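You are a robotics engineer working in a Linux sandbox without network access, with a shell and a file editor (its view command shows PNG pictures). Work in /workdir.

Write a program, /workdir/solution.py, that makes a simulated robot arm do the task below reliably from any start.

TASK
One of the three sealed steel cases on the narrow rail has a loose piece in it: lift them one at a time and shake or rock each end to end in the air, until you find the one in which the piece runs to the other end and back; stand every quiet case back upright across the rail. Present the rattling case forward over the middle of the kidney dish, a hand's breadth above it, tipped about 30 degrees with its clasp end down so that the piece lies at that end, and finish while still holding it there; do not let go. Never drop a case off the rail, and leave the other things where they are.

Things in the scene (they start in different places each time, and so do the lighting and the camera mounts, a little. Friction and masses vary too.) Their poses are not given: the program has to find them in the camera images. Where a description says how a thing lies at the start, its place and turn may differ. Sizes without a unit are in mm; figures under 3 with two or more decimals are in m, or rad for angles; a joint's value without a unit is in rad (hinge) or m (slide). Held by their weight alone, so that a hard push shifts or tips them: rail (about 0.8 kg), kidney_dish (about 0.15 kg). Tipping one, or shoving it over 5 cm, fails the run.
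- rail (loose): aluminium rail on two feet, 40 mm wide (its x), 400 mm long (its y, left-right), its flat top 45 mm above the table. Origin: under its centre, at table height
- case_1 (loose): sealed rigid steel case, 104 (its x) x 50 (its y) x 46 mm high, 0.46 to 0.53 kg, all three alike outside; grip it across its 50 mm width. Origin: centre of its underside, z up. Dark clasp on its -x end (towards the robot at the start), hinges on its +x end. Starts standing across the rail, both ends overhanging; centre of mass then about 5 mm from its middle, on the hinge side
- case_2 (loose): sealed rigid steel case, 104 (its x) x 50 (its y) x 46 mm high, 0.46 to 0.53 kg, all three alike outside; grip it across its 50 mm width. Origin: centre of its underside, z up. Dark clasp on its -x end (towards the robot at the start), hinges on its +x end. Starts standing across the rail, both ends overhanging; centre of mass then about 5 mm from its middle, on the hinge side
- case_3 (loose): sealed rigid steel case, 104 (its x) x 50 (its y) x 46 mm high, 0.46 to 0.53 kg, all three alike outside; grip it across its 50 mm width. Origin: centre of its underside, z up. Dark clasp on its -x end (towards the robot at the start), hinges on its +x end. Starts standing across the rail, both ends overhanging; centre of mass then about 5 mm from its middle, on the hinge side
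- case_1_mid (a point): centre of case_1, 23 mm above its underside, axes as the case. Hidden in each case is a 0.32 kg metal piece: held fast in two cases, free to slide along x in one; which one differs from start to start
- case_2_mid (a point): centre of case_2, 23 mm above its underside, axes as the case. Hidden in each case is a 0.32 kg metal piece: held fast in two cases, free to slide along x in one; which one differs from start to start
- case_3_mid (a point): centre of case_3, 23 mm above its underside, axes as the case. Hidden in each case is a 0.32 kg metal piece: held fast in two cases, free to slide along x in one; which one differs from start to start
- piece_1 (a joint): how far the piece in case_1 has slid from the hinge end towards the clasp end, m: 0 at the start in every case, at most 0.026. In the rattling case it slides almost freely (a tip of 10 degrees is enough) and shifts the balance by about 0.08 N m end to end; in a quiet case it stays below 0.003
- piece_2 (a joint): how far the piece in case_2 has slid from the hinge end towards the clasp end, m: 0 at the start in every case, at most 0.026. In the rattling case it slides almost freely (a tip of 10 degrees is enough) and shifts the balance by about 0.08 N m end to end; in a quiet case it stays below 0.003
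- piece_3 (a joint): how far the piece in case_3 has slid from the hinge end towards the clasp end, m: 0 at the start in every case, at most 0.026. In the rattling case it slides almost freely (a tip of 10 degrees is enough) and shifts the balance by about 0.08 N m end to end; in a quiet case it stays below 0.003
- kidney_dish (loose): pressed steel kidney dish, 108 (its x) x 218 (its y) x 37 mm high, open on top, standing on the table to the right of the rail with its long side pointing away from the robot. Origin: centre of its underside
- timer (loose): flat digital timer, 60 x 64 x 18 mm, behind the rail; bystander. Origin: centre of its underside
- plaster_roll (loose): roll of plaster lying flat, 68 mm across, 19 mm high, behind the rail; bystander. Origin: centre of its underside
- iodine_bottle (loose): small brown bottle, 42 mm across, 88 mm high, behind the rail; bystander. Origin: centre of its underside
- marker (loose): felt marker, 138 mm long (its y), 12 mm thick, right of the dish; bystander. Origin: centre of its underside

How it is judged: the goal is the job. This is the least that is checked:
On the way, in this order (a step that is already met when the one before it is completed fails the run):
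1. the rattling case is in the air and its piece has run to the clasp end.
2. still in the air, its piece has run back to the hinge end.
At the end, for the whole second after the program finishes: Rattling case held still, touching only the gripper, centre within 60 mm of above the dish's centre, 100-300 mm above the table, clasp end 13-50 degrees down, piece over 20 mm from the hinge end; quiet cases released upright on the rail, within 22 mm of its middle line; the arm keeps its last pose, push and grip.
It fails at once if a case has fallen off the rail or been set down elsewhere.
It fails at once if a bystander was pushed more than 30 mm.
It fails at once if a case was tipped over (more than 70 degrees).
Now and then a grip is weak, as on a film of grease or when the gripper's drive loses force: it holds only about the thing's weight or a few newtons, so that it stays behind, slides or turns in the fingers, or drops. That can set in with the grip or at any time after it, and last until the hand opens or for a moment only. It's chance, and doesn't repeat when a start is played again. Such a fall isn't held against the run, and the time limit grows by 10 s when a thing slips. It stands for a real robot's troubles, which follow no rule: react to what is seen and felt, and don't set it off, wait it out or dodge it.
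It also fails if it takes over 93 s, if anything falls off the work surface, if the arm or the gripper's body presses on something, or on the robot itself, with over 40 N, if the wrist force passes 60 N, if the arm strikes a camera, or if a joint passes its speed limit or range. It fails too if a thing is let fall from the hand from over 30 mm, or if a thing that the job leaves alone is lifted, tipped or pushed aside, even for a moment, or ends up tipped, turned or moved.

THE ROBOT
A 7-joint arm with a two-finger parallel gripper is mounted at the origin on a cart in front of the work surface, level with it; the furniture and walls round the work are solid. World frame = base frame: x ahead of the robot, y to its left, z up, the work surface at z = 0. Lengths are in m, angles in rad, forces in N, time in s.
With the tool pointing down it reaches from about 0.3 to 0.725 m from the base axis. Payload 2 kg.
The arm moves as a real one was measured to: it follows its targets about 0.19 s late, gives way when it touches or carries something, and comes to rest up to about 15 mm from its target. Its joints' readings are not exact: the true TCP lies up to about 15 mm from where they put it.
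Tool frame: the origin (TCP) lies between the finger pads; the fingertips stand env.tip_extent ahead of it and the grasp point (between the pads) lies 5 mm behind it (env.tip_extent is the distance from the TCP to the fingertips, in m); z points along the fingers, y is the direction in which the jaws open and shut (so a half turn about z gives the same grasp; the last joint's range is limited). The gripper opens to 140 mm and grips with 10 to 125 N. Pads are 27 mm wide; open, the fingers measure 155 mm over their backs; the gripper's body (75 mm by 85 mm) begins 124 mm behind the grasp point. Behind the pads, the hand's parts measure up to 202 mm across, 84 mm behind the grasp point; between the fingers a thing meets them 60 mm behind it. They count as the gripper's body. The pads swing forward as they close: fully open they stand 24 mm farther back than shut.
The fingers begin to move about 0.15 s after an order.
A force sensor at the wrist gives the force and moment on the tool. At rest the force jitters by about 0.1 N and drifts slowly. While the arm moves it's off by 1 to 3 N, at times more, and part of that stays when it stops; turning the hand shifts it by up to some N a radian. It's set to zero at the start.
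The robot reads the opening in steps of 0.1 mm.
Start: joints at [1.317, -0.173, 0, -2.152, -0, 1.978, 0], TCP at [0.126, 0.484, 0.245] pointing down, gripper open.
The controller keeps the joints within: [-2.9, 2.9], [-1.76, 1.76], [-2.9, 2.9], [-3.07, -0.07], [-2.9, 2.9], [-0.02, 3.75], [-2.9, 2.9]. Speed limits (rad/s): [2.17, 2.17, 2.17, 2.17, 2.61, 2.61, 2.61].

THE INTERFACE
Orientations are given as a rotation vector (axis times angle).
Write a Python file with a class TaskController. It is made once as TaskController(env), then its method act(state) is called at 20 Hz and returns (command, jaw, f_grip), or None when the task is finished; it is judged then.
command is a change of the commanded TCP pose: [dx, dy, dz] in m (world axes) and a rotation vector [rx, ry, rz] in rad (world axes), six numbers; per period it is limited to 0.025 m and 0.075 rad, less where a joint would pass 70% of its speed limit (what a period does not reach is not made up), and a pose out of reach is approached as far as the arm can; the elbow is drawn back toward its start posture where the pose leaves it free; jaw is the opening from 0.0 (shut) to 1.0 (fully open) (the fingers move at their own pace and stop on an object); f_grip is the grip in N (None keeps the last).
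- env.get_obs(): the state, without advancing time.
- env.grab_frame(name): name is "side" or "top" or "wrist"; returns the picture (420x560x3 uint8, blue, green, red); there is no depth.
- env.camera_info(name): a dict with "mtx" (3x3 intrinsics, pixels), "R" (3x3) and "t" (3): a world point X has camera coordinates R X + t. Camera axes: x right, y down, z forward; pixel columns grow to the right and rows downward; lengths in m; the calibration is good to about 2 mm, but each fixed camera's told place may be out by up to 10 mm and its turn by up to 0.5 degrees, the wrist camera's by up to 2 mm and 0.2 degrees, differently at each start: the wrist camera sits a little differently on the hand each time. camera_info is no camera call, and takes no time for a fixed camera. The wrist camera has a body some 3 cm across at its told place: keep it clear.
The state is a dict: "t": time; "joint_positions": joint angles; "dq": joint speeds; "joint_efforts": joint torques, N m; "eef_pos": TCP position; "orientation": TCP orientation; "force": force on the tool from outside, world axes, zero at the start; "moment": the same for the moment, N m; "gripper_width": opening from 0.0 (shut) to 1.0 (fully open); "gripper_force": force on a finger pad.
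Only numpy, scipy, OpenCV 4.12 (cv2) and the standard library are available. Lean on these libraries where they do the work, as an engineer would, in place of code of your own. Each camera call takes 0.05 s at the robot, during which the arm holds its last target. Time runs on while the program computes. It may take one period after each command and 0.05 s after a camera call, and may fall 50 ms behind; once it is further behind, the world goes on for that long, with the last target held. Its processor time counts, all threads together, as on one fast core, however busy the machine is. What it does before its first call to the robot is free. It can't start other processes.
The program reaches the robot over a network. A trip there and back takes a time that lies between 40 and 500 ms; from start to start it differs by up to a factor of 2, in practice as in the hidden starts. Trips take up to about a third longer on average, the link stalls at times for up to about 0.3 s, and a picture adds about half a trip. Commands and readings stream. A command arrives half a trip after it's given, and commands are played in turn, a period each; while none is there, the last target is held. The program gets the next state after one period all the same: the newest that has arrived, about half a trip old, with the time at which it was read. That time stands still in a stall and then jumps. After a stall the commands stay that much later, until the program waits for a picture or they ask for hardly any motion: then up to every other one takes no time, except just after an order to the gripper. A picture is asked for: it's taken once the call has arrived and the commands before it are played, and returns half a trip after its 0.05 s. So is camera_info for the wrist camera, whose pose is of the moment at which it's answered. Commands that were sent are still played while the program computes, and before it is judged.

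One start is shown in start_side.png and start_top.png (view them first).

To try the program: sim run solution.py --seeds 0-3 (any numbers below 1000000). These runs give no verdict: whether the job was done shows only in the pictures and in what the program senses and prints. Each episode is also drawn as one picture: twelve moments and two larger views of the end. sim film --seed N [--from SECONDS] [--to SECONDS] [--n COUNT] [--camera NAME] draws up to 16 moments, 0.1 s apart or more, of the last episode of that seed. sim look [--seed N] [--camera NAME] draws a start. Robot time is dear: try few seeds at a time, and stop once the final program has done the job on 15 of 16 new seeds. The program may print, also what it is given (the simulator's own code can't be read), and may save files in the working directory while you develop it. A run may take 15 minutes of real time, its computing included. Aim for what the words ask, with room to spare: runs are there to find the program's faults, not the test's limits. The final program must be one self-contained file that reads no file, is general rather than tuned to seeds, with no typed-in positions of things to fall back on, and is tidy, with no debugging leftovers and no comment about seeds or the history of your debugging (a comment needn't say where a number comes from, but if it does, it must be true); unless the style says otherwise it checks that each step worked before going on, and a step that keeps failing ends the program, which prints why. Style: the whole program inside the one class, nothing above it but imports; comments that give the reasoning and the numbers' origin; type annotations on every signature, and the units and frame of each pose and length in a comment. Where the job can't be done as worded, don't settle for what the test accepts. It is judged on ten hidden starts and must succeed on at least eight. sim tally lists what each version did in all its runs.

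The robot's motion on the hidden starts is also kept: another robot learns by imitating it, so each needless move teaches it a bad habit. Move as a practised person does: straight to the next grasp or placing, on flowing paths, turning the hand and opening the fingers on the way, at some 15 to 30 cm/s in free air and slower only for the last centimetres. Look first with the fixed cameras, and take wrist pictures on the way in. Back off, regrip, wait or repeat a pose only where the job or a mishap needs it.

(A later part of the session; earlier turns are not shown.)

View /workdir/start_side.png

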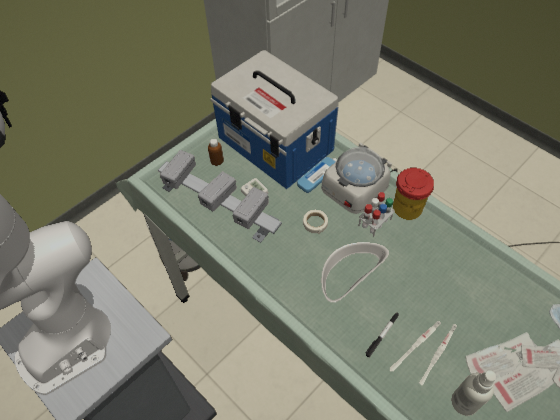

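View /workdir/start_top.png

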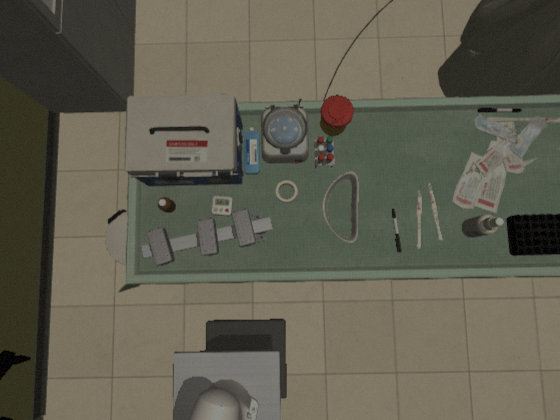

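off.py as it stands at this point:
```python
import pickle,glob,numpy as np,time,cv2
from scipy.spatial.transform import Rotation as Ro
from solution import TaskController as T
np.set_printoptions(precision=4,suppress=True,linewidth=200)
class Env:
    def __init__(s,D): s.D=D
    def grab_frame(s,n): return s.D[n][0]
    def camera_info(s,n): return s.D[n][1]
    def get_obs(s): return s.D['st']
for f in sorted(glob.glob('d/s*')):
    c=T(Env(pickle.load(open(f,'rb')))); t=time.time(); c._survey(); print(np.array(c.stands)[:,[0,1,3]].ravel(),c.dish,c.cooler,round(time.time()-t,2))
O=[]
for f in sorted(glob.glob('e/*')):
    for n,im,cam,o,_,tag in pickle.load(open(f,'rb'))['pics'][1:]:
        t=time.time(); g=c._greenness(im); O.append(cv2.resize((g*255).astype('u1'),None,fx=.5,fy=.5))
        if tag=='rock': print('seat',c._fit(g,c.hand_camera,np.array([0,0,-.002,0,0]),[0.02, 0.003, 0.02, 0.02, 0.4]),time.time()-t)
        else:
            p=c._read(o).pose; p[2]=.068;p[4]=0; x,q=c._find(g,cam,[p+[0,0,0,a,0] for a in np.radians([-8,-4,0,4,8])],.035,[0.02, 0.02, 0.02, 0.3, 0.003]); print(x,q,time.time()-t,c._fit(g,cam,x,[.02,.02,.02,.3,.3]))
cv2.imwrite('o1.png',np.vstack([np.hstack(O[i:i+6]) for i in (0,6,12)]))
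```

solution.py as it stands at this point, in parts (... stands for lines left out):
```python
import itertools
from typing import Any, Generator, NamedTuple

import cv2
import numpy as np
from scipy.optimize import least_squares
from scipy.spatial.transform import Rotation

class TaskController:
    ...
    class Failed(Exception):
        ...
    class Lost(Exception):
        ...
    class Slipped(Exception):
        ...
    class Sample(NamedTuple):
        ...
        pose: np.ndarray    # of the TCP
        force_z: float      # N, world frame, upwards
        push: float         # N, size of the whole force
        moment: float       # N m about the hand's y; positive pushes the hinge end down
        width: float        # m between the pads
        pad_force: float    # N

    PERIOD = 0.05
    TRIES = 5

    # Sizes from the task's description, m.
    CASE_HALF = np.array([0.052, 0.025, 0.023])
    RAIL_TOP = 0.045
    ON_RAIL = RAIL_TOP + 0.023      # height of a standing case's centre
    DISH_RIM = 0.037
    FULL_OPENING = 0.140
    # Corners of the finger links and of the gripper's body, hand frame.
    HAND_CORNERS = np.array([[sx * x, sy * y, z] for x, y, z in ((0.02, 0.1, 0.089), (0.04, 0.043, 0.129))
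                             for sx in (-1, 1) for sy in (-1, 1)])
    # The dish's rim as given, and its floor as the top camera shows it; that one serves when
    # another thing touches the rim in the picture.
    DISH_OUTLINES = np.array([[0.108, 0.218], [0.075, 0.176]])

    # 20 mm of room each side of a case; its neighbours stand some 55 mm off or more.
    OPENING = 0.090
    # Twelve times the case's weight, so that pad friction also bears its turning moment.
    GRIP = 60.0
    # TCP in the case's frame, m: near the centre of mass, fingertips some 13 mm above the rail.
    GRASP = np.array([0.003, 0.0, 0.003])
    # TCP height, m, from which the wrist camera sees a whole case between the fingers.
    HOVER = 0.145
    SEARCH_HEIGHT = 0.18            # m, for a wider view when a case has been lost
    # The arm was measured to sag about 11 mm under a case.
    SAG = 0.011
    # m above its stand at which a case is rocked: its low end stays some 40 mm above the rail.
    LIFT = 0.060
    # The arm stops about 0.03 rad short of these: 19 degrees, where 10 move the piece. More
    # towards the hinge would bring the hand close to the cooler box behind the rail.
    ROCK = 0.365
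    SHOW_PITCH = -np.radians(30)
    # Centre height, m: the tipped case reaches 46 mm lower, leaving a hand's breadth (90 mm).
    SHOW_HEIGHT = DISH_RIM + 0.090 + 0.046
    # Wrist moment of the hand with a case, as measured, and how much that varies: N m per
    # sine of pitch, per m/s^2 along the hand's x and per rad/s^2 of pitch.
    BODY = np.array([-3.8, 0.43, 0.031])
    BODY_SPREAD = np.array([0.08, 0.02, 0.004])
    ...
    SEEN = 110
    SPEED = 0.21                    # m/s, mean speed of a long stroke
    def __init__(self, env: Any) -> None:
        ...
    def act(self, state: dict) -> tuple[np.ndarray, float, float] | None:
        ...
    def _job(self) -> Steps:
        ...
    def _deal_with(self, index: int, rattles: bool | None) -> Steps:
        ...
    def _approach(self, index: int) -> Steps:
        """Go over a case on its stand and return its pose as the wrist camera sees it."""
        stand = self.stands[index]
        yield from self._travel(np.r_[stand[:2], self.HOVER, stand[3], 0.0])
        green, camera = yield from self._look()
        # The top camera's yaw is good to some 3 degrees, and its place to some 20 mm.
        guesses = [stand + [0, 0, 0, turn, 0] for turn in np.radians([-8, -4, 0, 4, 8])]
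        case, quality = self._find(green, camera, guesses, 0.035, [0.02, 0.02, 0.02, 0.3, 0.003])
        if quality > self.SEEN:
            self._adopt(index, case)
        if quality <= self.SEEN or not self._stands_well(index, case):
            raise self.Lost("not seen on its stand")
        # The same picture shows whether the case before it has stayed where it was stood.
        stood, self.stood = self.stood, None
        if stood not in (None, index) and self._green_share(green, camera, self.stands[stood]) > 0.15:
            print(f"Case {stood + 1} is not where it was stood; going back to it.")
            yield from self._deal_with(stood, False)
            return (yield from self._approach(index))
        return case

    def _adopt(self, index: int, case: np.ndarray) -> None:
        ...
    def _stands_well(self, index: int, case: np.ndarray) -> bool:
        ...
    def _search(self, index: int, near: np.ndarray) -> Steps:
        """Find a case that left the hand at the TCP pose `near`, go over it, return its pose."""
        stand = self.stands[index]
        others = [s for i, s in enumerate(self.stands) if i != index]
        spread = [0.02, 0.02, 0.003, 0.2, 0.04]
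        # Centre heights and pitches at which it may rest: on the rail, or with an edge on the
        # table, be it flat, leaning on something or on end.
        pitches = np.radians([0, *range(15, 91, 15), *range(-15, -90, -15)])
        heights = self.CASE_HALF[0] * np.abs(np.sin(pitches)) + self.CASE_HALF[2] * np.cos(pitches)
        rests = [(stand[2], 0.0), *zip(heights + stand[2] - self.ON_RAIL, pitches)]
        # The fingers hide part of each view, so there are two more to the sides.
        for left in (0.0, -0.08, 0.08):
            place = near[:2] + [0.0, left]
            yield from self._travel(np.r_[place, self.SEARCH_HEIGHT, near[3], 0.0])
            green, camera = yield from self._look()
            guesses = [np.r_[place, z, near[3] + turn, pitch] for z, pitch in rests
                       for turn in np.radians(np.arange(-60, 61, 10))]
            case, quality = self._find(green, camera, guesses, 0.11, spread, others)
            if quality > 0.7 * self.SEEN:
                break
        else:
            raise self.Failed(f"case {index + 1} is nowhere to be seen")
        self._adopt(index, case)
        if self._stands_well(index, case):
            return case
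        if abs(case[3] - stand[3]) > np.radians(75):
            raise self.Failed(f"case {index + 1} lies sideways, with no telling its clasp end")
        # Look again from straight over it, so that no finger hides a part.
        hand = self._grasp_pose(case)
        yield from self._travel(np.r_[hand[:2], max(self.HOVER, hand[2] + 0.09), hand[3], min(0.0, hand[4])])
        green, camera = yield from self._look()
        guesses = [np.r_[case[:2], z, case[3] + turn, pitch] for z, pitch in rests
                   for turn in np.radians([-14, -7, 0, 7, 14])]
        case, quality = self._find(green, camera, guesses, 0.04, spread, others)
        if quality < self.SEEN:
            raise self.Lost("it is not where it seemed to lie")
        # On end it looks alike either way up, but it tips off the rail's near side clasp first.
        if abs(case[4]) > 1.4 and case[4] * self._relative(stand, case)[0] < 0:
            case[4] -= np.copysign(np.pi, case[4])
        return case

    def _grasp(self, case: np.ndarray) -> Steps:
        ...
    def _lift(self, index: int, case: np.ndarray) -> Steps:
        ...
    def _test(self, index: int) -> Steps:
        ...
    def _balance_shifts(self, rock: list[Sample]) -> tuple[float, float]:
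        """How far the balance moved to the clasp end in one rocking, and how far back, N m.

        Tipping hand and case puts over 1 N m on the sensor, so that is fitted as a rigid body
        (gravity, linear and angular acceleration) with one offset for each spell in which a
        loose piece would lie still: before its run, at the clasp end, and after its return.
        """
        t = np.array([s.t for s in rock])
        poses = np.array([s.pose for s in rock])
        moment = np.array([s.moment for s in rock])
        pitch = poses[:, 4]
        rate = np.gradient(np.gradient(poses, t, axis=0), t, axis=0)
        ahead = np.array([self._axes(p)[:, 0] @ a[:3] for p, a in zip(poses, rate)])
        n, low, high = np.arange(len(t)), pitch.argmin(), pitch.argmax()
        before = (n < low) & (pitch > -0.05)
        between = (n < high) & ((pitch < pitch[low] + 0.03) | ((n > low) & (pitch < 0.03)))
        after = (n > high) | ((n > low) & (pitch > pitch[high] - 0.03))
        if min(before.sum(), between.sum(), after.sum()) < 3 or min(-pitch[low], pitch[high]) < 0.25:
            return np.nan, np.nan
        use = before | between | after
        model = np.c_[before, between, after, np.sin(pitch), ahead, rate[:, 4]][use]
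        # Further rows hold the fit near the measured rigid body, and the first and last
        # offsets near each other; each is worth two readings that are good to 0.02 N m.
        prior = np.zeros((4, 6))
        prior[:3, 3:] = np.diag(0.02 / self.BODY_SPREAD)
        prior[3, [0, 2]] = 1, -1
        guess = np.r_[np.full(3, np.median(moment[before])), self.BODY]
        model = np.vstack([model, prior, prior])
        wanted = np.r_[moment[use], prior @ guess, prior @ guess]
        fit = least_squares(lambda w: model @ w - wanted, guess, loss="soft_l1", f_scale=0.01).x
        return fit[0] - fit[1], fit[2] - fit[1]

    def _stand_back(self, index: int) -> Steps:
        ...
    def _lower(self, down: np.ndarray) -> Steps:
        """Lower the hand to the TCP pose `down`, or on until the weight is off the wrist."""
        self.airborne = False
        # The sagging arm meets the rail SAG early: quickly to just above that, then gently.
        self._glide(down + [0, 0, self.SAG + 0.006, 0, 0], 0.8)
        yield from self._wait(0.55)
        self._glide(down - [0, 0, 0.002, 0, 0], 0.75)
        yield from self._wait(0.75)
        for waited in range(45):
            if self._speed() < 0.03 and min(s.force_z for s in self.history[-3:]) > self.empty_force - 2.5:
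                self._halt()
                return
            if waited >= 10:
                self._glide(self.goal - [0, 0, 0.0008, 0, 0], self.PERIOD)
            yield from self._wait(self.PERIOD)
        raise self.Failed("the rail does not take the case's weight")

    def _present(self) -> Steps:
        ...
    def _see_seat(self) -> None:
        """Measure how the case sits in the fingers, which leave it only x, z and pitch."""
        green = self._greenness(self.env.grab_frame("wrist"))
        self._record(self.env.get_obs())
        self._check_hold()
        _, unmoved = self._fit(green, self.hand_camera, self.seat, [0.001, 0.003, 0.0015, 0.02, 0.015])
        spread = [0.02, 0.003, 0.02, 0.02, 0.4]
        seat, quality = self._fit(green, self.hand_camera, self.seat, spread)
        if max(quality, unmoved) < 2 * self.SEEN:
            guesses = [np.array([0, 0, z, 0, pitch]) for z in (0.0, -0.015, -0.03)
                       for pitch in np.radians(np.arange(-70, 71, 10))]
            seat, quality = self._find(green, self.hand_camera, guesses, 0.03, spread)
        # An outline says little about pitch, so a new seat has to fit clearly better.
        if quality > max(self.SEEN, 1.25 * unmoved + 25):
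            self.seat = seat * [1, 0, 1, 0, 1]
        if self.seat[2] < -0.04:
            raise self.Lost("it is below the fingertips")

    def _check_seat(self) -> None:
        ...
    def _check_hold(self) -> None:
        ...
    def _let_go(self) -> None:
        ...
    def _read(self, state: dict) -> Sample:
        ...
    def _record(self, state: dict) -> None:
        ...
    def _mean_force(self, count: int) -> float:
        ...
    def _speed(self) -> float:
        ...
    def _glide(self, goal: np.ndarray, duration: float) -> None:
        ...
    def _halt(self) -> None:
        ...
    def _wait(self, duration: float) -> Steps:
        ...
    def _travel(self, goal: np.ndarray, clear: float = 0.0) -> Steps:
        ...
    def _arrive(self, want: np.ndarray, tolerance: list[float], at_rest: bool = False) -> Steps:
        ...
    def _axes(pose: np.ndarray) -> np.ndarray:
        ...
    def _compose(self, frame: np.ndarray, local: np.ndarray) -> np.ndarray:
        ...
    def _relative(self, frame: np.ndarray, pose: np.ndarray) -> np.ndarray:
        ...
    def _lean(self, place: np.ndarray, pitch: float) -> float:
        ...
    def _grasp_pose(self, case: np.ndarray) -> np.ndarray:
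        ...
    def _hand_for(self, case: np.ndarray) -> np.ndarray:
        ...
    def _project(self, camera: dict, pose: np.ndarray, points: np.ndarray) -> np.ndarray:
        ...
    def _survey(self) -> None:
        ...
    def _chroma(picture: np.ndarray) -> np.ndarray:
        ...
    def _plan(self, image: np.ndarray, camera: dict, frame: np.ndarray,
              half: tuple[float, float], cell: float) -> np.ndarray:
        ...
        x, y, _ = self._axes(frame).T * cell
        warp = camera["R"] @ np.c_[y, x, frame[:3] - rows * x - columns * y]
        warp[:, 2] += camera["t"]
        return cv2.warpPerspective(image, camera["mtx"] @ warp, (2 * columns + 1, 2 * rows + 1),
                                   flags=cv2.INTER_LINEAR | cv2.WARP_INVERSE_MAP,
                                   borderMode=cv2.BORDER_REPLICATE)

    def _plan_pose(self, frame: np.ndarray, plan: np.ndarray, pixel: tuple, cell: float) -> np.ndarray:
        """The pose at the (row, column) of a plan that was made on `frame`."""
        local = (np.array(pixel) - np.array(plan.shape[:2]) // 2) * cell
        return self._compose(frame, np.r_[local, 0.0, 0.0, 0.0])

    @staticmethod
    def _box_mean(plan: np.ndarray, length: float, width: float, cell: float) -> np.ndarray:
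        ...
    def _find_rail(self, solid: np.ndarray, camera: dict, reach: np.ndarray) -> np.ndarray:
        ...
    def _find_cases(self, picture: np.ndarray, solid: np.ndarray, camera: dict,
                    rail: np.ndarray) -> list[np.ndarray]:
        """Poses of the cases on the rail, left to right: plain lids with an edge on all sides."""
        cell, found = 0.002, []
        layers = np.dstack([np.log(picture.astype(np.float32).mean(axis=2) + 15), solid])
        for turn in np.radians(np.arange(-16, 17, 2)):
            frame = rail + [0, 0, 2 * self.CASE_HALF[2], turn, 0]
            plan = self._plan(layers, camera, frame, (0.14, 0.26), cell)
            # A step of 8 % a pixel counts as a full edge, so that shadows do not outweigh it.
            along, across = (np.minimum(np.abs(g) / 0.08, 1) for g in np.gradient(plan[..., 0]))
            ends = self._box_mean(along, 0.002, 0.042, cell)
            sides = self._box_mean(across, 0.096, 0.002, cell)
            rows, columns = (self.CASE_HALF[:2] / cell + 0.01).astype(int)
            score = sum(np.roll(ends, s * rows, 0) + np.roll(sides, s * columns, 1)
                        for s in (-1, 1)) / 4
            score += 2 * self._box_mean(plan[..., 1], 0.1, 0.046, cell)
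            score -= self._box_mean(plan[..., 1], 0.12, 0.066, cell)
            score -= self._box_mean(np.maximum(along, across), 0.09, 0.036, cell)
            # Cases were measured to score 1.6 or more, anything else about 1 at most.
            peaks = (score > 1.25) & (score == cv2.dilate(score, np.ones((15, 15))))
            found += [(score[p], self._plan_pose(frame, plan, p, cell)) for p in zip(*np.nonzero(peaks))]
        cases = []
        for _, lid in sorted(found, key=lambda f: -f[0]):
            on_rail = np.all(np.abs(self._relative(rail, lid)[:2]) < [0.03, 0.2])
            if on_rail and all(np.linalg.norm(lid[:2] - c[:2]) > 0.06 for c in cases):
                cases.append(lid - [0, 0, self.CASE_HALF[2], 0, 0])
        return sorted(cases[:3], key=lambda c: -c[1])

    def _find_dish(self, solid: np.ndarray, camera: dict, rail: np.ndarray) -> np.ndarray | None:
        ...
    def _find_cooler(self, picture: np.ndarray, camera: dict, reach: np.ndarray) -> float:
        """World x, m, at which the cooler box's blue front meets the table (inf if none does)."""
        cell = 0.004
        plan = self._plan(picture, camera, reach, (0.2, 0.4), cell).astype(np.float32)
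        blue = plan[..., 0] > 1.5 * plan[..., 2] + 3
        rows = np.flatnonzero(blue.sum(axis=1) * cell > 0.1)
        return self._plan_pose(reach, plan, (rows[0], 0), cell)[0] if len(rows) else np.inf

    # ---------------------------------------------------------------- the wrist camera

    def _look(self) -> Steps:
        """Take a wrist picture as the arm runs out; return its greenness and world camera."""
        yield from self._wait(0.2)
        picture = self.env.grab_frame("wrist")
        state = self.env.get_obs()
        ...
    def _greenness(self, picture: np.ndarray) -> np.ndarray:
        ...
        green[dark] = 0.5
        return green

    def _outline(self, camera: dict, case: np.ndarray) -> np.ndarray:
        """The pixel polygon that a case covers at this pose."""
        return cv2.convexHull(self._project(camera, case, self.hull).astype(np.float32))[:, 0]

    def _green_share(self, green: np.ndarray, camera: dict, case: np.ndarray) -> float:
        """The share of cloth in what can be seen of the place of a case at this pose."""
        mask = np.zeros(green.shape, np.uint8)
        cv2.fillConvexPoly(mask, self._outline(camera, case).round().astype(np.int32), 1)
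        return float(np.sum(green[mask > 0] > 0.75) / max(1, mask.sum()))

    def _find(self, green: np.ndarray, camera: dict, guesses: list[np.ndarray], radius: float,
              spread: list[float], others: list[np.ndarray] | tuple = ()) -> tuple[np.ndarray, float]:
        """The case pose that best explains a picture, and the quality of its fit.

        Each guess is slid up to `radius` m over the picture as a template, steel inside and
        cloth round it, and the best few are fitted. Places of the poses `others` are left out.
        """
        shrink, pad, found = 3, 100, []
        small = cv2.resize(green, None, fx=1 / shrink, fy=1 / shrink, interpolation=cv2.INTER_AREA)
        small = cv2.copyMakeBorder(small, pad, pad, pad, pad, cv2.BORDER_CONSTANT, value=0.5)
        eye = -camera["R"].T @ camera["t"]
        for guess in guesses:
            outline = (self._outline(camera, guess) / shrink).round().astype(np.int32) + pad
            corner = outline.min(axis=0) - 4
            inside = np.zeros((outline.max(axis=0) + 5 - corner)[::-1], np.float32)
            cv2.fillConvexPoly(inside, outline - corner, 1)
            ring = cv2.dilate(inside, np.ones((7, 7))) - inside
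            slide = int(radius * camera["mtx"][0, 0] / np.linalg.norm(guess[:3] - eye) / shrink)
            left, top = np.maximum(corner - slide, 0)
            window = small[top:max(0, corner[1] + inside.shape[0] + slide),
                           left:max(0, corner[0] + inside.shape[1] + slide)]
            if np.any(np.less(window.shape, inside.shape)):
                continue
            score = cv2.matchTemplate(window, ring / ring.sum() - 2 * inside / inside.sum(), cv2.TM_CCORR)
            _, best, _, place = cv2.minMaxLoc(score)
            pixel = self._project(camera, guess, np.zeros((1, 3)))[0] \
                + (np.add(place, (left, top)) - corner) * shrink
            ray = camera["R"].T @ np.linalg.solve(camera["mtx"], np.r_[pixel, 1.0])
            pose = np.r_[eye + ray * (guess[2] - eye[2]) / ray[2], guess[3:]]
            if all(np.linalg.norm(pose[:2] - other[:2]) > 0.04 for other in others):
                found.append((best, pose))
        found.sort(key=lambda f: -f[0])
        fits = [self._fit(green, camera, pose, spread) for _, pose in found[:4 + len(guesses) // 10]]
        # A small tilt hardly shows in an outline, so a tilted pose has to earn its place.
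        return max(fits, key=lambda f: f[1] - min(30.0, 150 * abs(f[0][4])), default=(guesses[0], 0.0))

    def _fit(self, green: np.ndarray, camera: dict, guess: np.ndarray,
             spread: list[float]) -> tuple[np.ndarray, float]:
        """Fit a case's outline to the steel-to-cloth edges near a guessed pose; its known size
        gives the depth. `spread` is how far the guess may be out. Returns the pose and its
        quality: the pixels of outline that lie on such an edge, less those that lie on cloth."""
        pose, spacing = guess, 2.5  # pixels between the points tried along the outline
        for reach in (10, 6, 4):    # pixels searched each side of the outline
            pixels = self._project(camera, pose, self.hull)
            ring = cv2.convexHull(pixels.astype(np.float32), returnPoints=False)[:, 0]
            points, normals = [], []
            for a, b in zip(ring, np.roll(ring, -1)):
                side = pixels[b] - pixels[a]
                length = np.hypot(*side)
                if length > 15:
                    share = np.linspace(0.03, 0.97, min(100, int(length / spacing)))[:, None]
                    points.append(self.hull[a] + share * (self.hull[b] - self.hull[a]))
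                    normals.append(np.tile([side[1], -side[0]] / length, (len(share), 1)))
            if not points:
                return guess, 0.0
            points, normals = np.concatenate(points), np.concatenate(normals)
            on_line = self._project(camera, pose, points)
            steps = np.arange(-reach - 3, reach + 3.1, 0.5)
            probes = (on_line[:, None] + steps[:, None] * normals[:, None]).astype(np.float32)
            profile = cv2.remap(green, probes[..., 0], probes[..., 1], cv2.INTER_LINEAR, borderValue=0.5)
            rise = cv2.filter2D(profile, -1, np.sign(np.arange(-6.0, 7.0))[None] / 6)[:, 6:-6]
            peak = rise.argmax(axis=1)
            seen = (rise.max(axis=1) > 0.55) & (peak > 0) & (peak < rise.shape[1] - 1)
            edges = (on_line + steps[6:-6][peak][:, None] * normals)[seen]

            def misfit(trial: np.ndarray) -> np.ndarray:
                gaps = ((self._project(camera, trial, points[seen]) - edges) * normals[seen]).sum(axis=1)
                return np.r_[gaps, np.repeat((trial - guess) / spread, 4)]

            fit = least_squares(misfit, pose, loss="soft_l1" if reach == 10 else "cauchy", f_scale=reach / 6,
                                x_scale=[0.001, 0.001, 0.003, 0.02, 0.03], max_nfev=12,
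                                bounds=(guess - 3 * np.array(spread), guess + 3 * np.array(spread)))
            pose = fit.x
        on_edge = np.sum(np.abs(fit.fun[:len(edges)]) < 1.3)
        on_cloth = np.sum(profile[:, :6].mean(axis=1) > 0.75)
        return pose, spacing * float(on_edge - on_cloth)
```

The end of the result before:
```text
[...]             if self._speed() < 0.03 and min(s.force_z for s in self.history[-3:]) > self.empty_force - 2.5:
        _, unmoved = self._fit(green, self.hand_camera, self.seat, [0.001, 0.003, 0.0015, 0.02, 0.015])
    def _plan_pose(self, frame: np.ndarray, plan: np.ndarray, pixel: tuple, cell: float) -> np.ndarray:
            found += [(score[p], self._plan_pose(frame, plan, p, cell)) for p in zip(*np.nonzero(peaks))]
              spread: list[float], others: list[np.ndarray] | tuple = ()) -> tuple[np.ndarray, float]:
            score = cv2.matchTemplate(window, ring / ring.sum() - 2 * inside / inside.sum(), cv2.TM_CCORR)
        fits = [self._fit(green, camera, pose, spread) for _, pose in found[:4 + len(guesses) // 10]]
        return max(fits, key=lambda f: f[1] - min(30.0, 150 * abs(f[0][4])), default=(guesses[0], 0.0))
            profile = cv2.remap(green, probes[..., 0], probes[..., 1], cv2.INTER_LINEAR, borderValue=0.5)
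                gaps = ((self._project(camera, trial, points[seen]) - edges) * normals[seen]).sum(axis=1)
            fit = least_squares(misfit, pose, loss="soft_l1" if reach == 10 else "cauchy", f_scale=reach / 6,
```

```bash
cd /workdir; python3 - <<'E'
s=open('solution.py').read()
def rep(a,b):
    global s
    assert s.count(a)==1,(a,s.count(a)); s=s.replace(a,b)
rep("""    # Corners of the finger links and of the gripper's body, hand frame.
    HAND_CORNERS = np.array([[sx * x, sy * y, z] for x, y, z in ((0.02, 0.1, 0.089), (0.04, 0.043, 0.129))
                             for sx""","""
    # Rough corners of the finger links and of the gripper's body, m, hand frame.
    HAND_CORNERS = np.array([[sx * x, sy * y, z]
                             for x, y, z in ((0.02, 0.1, 0.089), (0.04, 0.043, 0.129))
                             for sx""")
rep("""    # The dish's rim as given, and its floor as the top camera shows it; that one serves when
    # another thing touches the rim in the picture.""","""    # Width and length, m, of the dish's rim as given and of its floor as the top camera shows
    # it; the floor serves when another thing touches the rim in the picture.""")
rep("    PERIOD = 0.05\n    TRIES = 5\n","    PERIOD = 0.05                   # s between commands\n    TRIES = 5                       # per case; more would not fit in the time allowed\n".replace("per case; more would not fit in the time allowed","at a case before giving up"))
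rep("    # 20 mm of room each side","    # m: 20 mm of room each side")
rep("    # Twelve times","    # N: twelve times")
rep("    # The arm stops about 0.03 rad short of these: 19 degrees, where 10 move the piece. More\n    # towards the hinge would bring the hand close to the cooler box behind the rail.","    # rad each way; the arm stops some 0.03 short, at 19 degrees, where 10 move the piece. More\n    # towards the hinge would bring the hand close to the cooler box behind the rail.")
rep("        # The arm was measured to sag about 11 mm under a case.".strip(),"# m by which the arm was measured to sag under a case.")
rep("""        if stood not in (None, index) and self._green_share(green, camera, self.stands[stood]) > 0.15:""","""        if stood not in (None, index) and self._bare(green, camera, self.stands[stood]) > 0.15:""")
rep("def _green_share(","def _bare(")
rep('"""The share of cloth in what can be seen of the place of a case at this pose."""','"""The share of a case\'s place, at this pose, in which the picture shows cloth."""')
rep("""        yield from self._travel(np.r_[hand[:2], max(self.HOVER, hand[2] + 0.09), hand[3], min(0.0, hand[4])])
""","""        height = max(self.HOVER, hand[2] + 0.09)
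        yield from self._travel(np.r_[hand[:2], height, hand[3], min(0.0, hand[4])])
""")
rep("""        if min(before.sum(), between.sum(), after.sum()) < 3 or min(-pitch[low], pitch[high]) < 0.25:
""","""        tipped = min(-pitch[low], pitch[high]) > 0.25
        if not tipped or min(before.sum(), between.sum(), after.sum()) < 3:
""")
rep("""            if self._speed() < 0.03 and min(s.force_z for s in self.history[-3:]) > self.empty_force - 2.5:
""","""            load = self.empty_force - min(s.force_z for s in self.history[-3:])
            if self._speed() < 0.03 and load < 2.5:     # half a case's weight
""")
rep("""        _, unmoved = self._fit(green, self.hand_camera, self.seat, [0.001, 0.003, 0.0015, 0.02, 0.015])
""","""        tight = [0.001, 0.003, 0.0015, 0.02, 0.015]
        _, unmoved = self._fit(green, self.hand_camera, self.seat, tight)
""")
rep("plan: np.ndarray, pixel: tuple, cell: float)","plan: np.ndarray, pixel: tuple,\n                   cell: float)")
rep("""            found += [(score[p], self._plan_pose(frame, plan, p, cell)) for p in zip(*np.nonzero(peaks))]""","""            found += [(score[p], self._plan_pose(frame, plan, p, cell))
                      for p in zip(*np.nonzero(peaks))]""")
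rep("others: list[np.ndarray] | tuple = ())","others: Sequence[np.ndarray] = ())")
rep("Generator, NamedTuple","Generator, NamedTuple, Sequence")
rep("""            score = cv2.matchTemplate(window, ring / ring.sum() - 2 * inside / inside.sum(), cv2.TM_CCORR)
            _, best, _, place = cv2.minMaxLoc(score)""","""            template = ring / ring.sum() - 2 * inside / inside.sum()
            _, best, _, place = cv2.minMaxLoc(cv2.matchTemplate(window, template, cv2.TM_CCORR))""")
rep("""        found.sort(key=lambda f: -f[0])
        fits = [self._fit(green, camera, pose, spread) for _, pose in found[:4 + len(guesses) // 10]]
""","""        likely = sorted(found, key=lambda f: -f[0])[:4 + len(guesses) // 10]
        fits = [self._fit(green, camera, pose, spread) for _, pose in likely]
""")
rep("150 * abs(f[0][4])), default","150 * abs(f[0][4])),\n                   default")
rep("cv2.INTER_LINEAR, borderValue=0.5)","cv2.INTER_LINEAR,\n                                borderValue=0.5)")
rep("""                gaps = ((self._project(camera, trial, points[seen]) - edges) * normals[seen]).sum(axis=1)
                return np.r_[gaps, np.repeat((trial - guess) / spread, 4)]
""","""                gaps = (self._project(camera, trial, points[seen]) - edges) * normals[seen]
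                return np.r_[gaps.sum(axis=1), np.repeat((trial - guess) / spread, 4)]
""")
i=s.index("            fit = least_squares(misfit"); j=s.index("            pose = fit.x")
s=s[:i]+"""            fit = least_squares(misfit, pose, bounds=(guess - limit, guess + limit),
                                loss="soft_l1" if reach == 10 else "cauchy", f_scale=reach / 6,
                                x_scale=[0.001, 0.001, 0.003, 0.02, 0.03], max_nfev=12)
"""+s[j:]
rep("        pose, spacing = guess, 2.5  # pixels","        pose, limit = guess, 3 * np.array(spread)\n        spacing = 2.5               # pixels")
open('solution.py','w').write(s)
E
awk 'length>100' solution.py; mkdir -p L; for s in $(seq 500 559); do p=$(sim look --seed $s --camera top | awk '{print $2}'); mv $p L/$s.png; done
cat > off3.py <<'E'
import pickle,glob,numpy as np,cv2
from solution import TaskController as T
np.set_printoptions(precision=3,suppress=True,linewidth=200)
D=pickle.load(open(glob.glob('d/s0*')[0],'rb')); O=[]
class Env:
    def grab_frame(s,n): return s.im
    def camera_info(s,n): return D[n][1]
    def get_obs(s): return D['st']
for f in sorted(glob.glob('L/*')):
    e=Env(); e.im=cv2.imread(f); c=T(e); im=e.im.copy()
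    try:
        c._survey(); S=np.array(c.stands); print(f,np.diff(S[:,1]),round(c.cooler-S[:,0].max(),3),c.dish,end=' | ')
        for s in S: cv2.polylines(im,[c._outline(D['top'][1],s).round().astype('i4')],True,(0,0,255))
        cv2.circle(im,tuple(c._project(D['top'][1],np.r_[c.dish,.037,0,0],np.zeros((1,3)))[0].astype(int)),3,(0,0,255),-1)
    except T.Failed: print('\nFAIL',f)
    O.append(im[140:295,105:425])
cv2.imwrite('o1.png',np.vstack([np.hstack(O[i:i+6]) for i in range(0,60,6)]))
E
python3 off3.py
```

View /workdir/o1.png

```text
L/500.png [-0.139 -0.118] inf [ 0.594 -0.375] | L/501.png [-0.132 -0.127] 0.155 [ 0.568 -0.337] | L/502.png [-0.114 -0.131] 0.158 [ 0.622 -0.365] | L/503.png [-0.11  -0.138] 0.161 [ 0.609 -0.384] | L/504.png [-0.124 -0.128] 0.15 [ 0.582 -0.371] | L/505.png [-0.12  -0.133] 0.144 [ 0.553 -0.402] | L/506.png [-0.124 -0.128] 0.173 [ 0.517 -0.382] | L/507.png [-0.122 -0.118] 0.197 [ 0.588 -0.325] | L/508.png [-0.133 -0.123] inf [ 0.558 -0.296] | L/509.png [-0.112 -0.126] 0.152 [ 0.618 -0.367] | L/510.png [-0.115 -0.119] inf [ 0.557 -0.335] | L/511.png [-0.125 -0.13 ] 0.151 [ 0.547 -0.288] | L/512.png [-0.115 -0.115] 0.18 [ 0.552 -0.378] | L/513.png [-0.13  -0.115] inf [ 0.579 -0.325] | L/514.png [-0.13 -0.13] inf [ 0.534 -0.337] | L/515.png [-0.126 -0.12 ] 0.137 [ 0.569 -0.34 ] | L/516.png [-0.114 -0.136] 0.165 [ 0.592 -0.386] | L/517.png [-0.139 -0.119] 0.147 [ 0.564 -0.412] | L/518.png [-0.111 -0.128] 0.193 [ 0.56  -0.368] | L/519.png [-0.145 -0.11 ] inf [ 0.529 -0.35 ] | L/520.png [-0.11  -0.144] 0.118 [ 0.594 -0.408] | L/521.png [-0.119 -0.13 ] 0.118 [ 0.604 -0.365] | L/522.png [-0.129 -0.107] 0.195 [ 0.512 -0.313] | L/523.png [-0.119 -0.123] inf [ 0.618 -0.379] | L/524.png [-0.12  -0.131] 0.19 [ 0.563 -0.319] | L/525.png [-0.123 -0.138] 0.158 [ 0.528 -0.324] | L/526.png [-0.115 -0.121] inf [ 0.597 -0.434] | L/527.png [-0.132 -0.115] 0.183 [ 0.53  -0.386] | L/528.png [-0.136 -0.113] 0.107 [ 0.597 -0.399] | L/529.png [-0.114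 -0.139] 0.191 [ 0.557 -0.282] | L/530.png [-0.129 -0.116] inf [ 0.551 -0.325] | L/531.png [-0.111 -0.122] 0.173 [ 0.545 -0.373] | L/532.png [-0.118 -0.129] inf [ 0.51  -0.332] | L/533.png [-0.112 -0.127] inf [ 0.512 -0.453] | L/534.png [-0.11  -0.118] 0.129 [ 0.598 -0.365] | L/535.png [-0.115 -0.136] inf [ 0.567 -0.339] | L/536.png [-0.111 -0.127] 0.175 [ 0.535 -0.382] | L/537.png [-0.124 -0.114] inf [ 0.562 -0.423] | L/538.png [-0.126 -0.125] inf [ 0.597 -0.357] | L/539.png [-0.125 -0.129] 0.18 [ 0.562 -0.427] | L/540.png [-0.107 -0.133] 0.207 [ 0.548 -0.454] | L/541.png [-0.111 -0.128] 0.165 [ 0.523 -0.422] | L/542.png [-0.119 -0.128] 0.11 [ 0.59  -0.355] | L/543.png [-0.108 -0.144] 0.142 [ 0.575 -0.375] | L/544.png [-0.135 -0.108] inf [ 0.556 -0.308] | L/545.png [-0.12  -0.127] 0.135 [ 0.577 -0.426] | L/546.png [-0.126 -0.143] 0.188 [ 0.575 -0.363] | L/547.png [-0.118 -0.118] 0.183 [ 0.557 -0.377] | L/548.png [-0.117 -0.138] 0.17 [ 0.534 -0.383] | L/549.png [-0.124 -0.112] 0.181 [ 0.607 -0.379] | L/550.png [-0.138 -0.129] inf [ 0.528 -0.332] | L/551.png [-0.112 -0.136] 0.167 [ 0.593 -0.349] | L/552.png [-0.129 -0.112] 0.154 [ 0.597 -0.346] | L/553.png [-0.116 -0.135] inf [ 0.549 -0.386] | L/554.png [-0.114 -0.125] 0.123 [ 0.531 -0.348] | L/555.png [-0.13  -0.116] 0.179 [ 0.578 -0.315] | L/556.png [-0.132 -0.11 ] inf [ 0.539 -0.41 ] | L/557.png [-0.114 -0.122] 0.152 [ 0.523 -0.344] | L/558.png [-0.124 -0.112] 0.168 [ 0.554 -0.266] | L/559.png [-0.118 -0.13 ] inf [ 0.563 -0.391] |
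```

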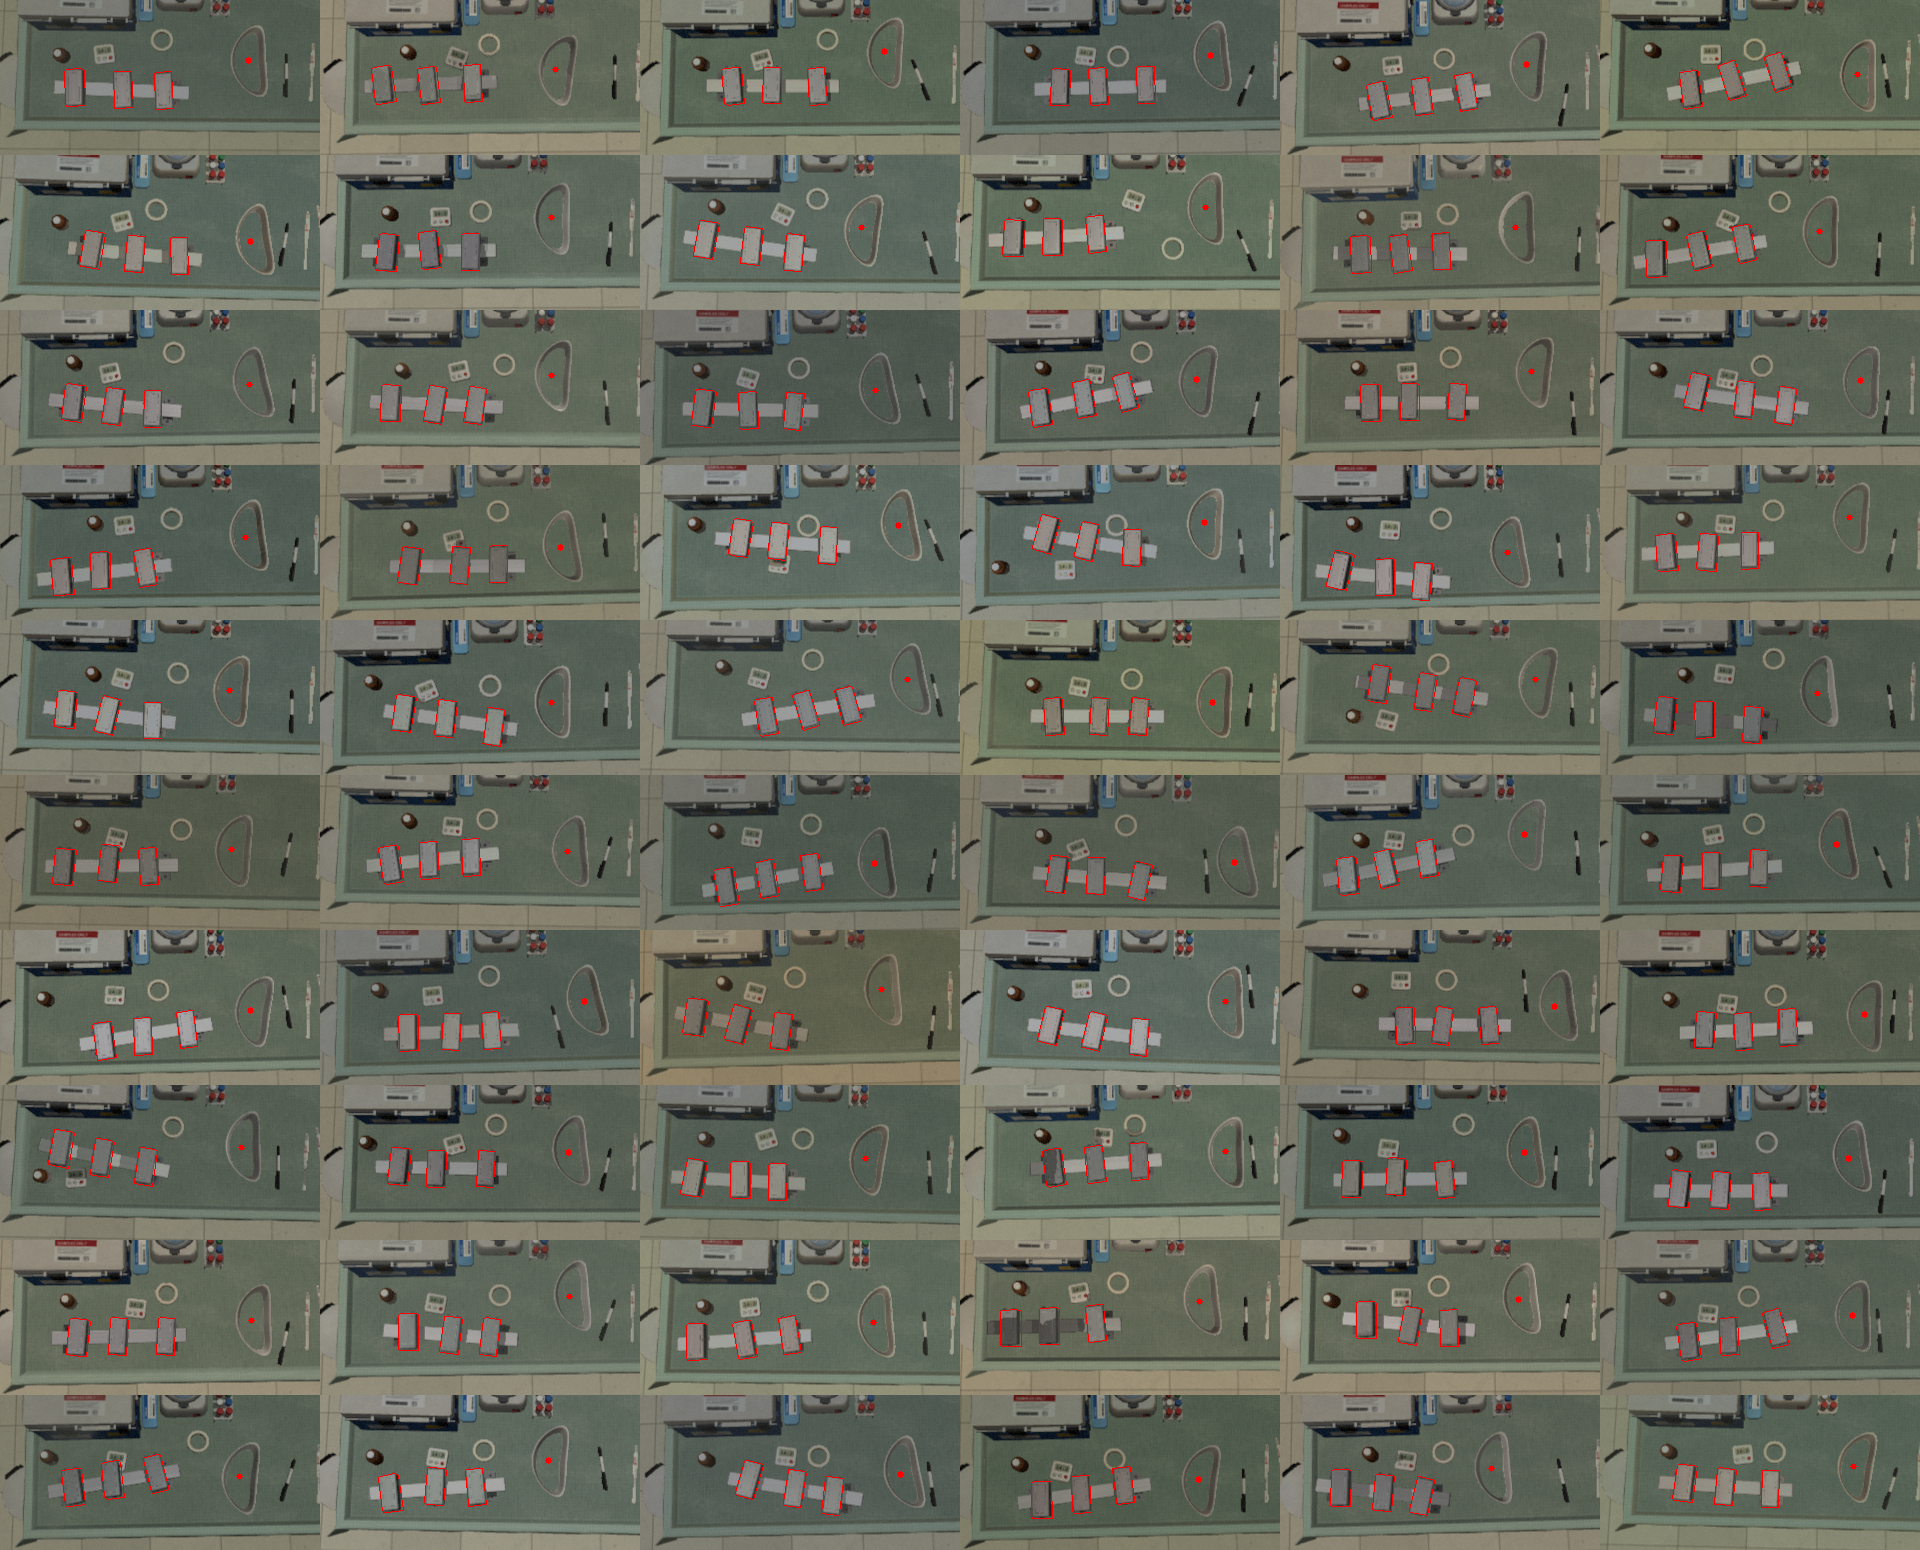

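```bash
cd /workdir; python3 - <<'E'
s=open('solution.py').read()
a="        blue = plan[..., 0] > 1.5 * plan[..., 2] + 3\n"
assert a in s
s=s.replace(a,"""        plan /= np.median(plan[:len(plan) // 2], axis=(0, 1))   # the near half is mostly cloth
        blue = (plan[..., 0] > 1.12 * plan[..., 1]) & (plan[..., 1] < 0.7)
""")
open('solution.py','w').write(s)
E
python3 off3.py | tr '|' '\n' | sed 's/.*\] \([-0-9a-z.]*\) \[.*/\1/' | sort -n | tr '\n' ' '; python3 off.py | head -10| cut -c75-
```

```text
-0.045   0.102 0.102 0.103 0.106 0.119 0.129 0.133 0.135 0.142 0.144 0.144 0.146 0.147 0.147 0.148 0.148 0.15 0.151 0.154 0.154 0.155 0.157 0.158 0.161 0.161 0.162 0.164 0.165 0.166 0.166 0.168 0.171 0.172 0.173 0.173 0.176 0.177 0.177 0.178 0.178 0.179 0.179 0.18 0.181 0.181 0.182 0.182 0.182 0.183 0.183 0.184 0.185 0.187 0.189 0.19 0.191 0.191 0.193 0.203 [ 0.5572 -0.2731] 0.672 0.1
[ 0.5609 -0.341 ] 0.656 0.1
[ 0.5618 -0.3124] 0.664 0.11
[ 0.5194 -0.3227] 0.676 0.1
[ 0.512  -0.4024] 0.664 0.11
[ 0.5543 -0.3429] 0.656 0.11
[ 0.5641 -0.3285] 0.664 0.11
[ 0.5392 -0.4225] 0.668 0.11
[ 0.5412 -0.4444] 0.664 0.12
[ 0.5435 -0.3379] 0.676 0.1
```

```bash
cd /workdir; python3 - <<'E'
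s=open('solution.py').read()
a=s.index("        rows = np.flatnonzero(blue"); b=s.index("    # ---------------------------------------------------------------- the wrist")
s=s[:a]+'''        fronts = [self._plan_pose(reach, plan, (row, 0), cell)[0]
                  for row in np.flatnonzero(blue.sum(axis=1) * cell > 0.1)]
        # Steel in shadow can look blue too, so only what is well behind the cases counts.
        behind = max(stand[0] for stand in self.stands) + self.CASE_HALF[0] + 0.03
        return min((x for x in fronts if x > behind), default=np.inf)

'''+s[b:]
open('solution.py','w').write(s)
E
python3 off3.py | tr '|' '\n' | sed 's/.*\] \([-0-9a-z.]*\) \[.*/\1/' | sort -n | tr '\n' ' '; echo; sim run solution.py --seeds 100-107
```

```text
  0.102 0.102 0.103 0.106 0.119 0.129 0.133 0.135 0.142 0.144 0.144 0.146 0.147 0.147 0.148 0.148 0.15 0.151 0.154 0.154 0.155 0.157 0.158 0.161 0.161 0.162 0.164 0.165 0.166 0.166 0.167 0.168 0.171 0.172 0.173 0.173 0.176 0.177 0.177 0.178 0.178 0.179 0.179 0.18 0.181 0.181 0.182 0.182 0.182 0.183 0.183 0.184 0.185 0.187 0.189 0.19 0.191 0.191 0.193 0.203 
seed 100: ran (21.52 s, 0.1 s of it while the program computed)
  peaks (forces smoothed over 0.04 s; joint_speed as a share of its limit): {'wrist_N': 6.97, 'joint_speed': 0.52}
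  printed:
    Case 1: balance shifted -0.018 N m forth, -0.019 back.
    Case 2: balance shifted +0.071 N m forth, +0.061 back.
    Presenting case 2 from the left.
seed 101: ran (22.65 s, 0.1 s of it while the program computed)
  peaks (forces smoothed over 0.04 s; joint_speed as a share of its limit): {'wrist_N': 7.68, 'joint_speed': 0.54}
  printed:
    Case 1: balance shifted -0.016 N m forth, -0.032 back.
    Case 2: balance shifted +0.046 N m forth, +0.046 back.
    Presenting case 2 from the left.
seed 102: ran (14.19 s, 0.05 s of it while the program computed)
  peaks (forces smoothed over 0.04 s; joint_speed as a share of its limit): {'wrist_N': 6.74, 'joint_speed': 0.52}
  printed:
    Case 1: balance shifted +0.067 N m forth, +0.062 back.
    Presenting case 1 from the left.
seed 103: ran (13.17 s, 0.05 s of it while the program computed)
  peaks (forces smoothed over 0.04 s; joint_speed as a share of its limit): {'wrist_N': 6.23, 'joint_speed': 0.52}
  printed:
    Case 1: balance shifted +0.077 N m forth, +0.077 back.
    Presenting case 1 from the left.
seed 104: ran (30.35 s, 0.05 s of it while the program computed)
  peaks (forces smoothed over 0.04 s; joint_speed as a share of its limit): {'wrist_N': 8.48, 'joint_speed': 0.53}
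  printed:
    Case 1: balance shifted -0.005 N m forth, -0.005 back.
    Case 2: balance shifted -0.013 N m forth, -0.019 back.
    Case 3: balance shifted +0.059 N m forth, +0.053 back.
    Presenting case 3 from the left.
seed 105: ran (30.19 s, 0.15 s of it while the program computed)
  peaks (forces smoothed over 0.04 s; joint_speed as a share of its limit): {'wrist_N': 8.37, 'joint_speed': 0.54}
  printed:
    Case 1: balance shifted -0.018 N m forth, -0.021 back.
    Case 2: balance shifted -0.019 N m forth, -0.025 back.
    Case 3: balance shifted +0.066 N m forth, +0.071 back.
    Presenting case 3 from the left.
seed 106: ran (22.54 s, 0.23 s of it while the program computed)
  peaks (forces smoothed over 0.04 s; joint_speed as a share of its limit): {'wrist_N': 8.14, 'joint_speed': 0.53}
  printed:
    Case 1: balance shifted -0.017 N m forth, -0.024 back.
    Case 2: balance shifted +0.050 N m forth, +0.049 back.
    Presenting case 2 from the left.
seed 107: ran (13.62 s, 0.05 s of it while the program computed)
  peaks (forces smoothed over 0.04 s; joint_speed as a share of its limit): {'wrist_N': 6.3, 'joint_speed': 0.55}
  printed:
    Case 1: balance shifted +0.061 N m forth, +0.058 back.
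    Presenting case 1 from the left.
seed 100 drawn, picture: /workdir/pics/film_40_100.png
seed 101 drawn, picture: /workdir/pics/film_40_101.png
seed 102 drawn, picture: /workdir/pics/film_40_102.png
seed 103 drawn, picture: /workdir/pics/film_40_103.png
seed 104 drawn, picture: /workdir/pics/film_40_104.png
seed 105 drawn, picture: /workdir/pics/film_40_105.png
seed 106 drawn, picture: /workdir/pics/film_40_106.png
seed 107 drawn, picture: /workdir/pics/film_40_107.png
8 run
```

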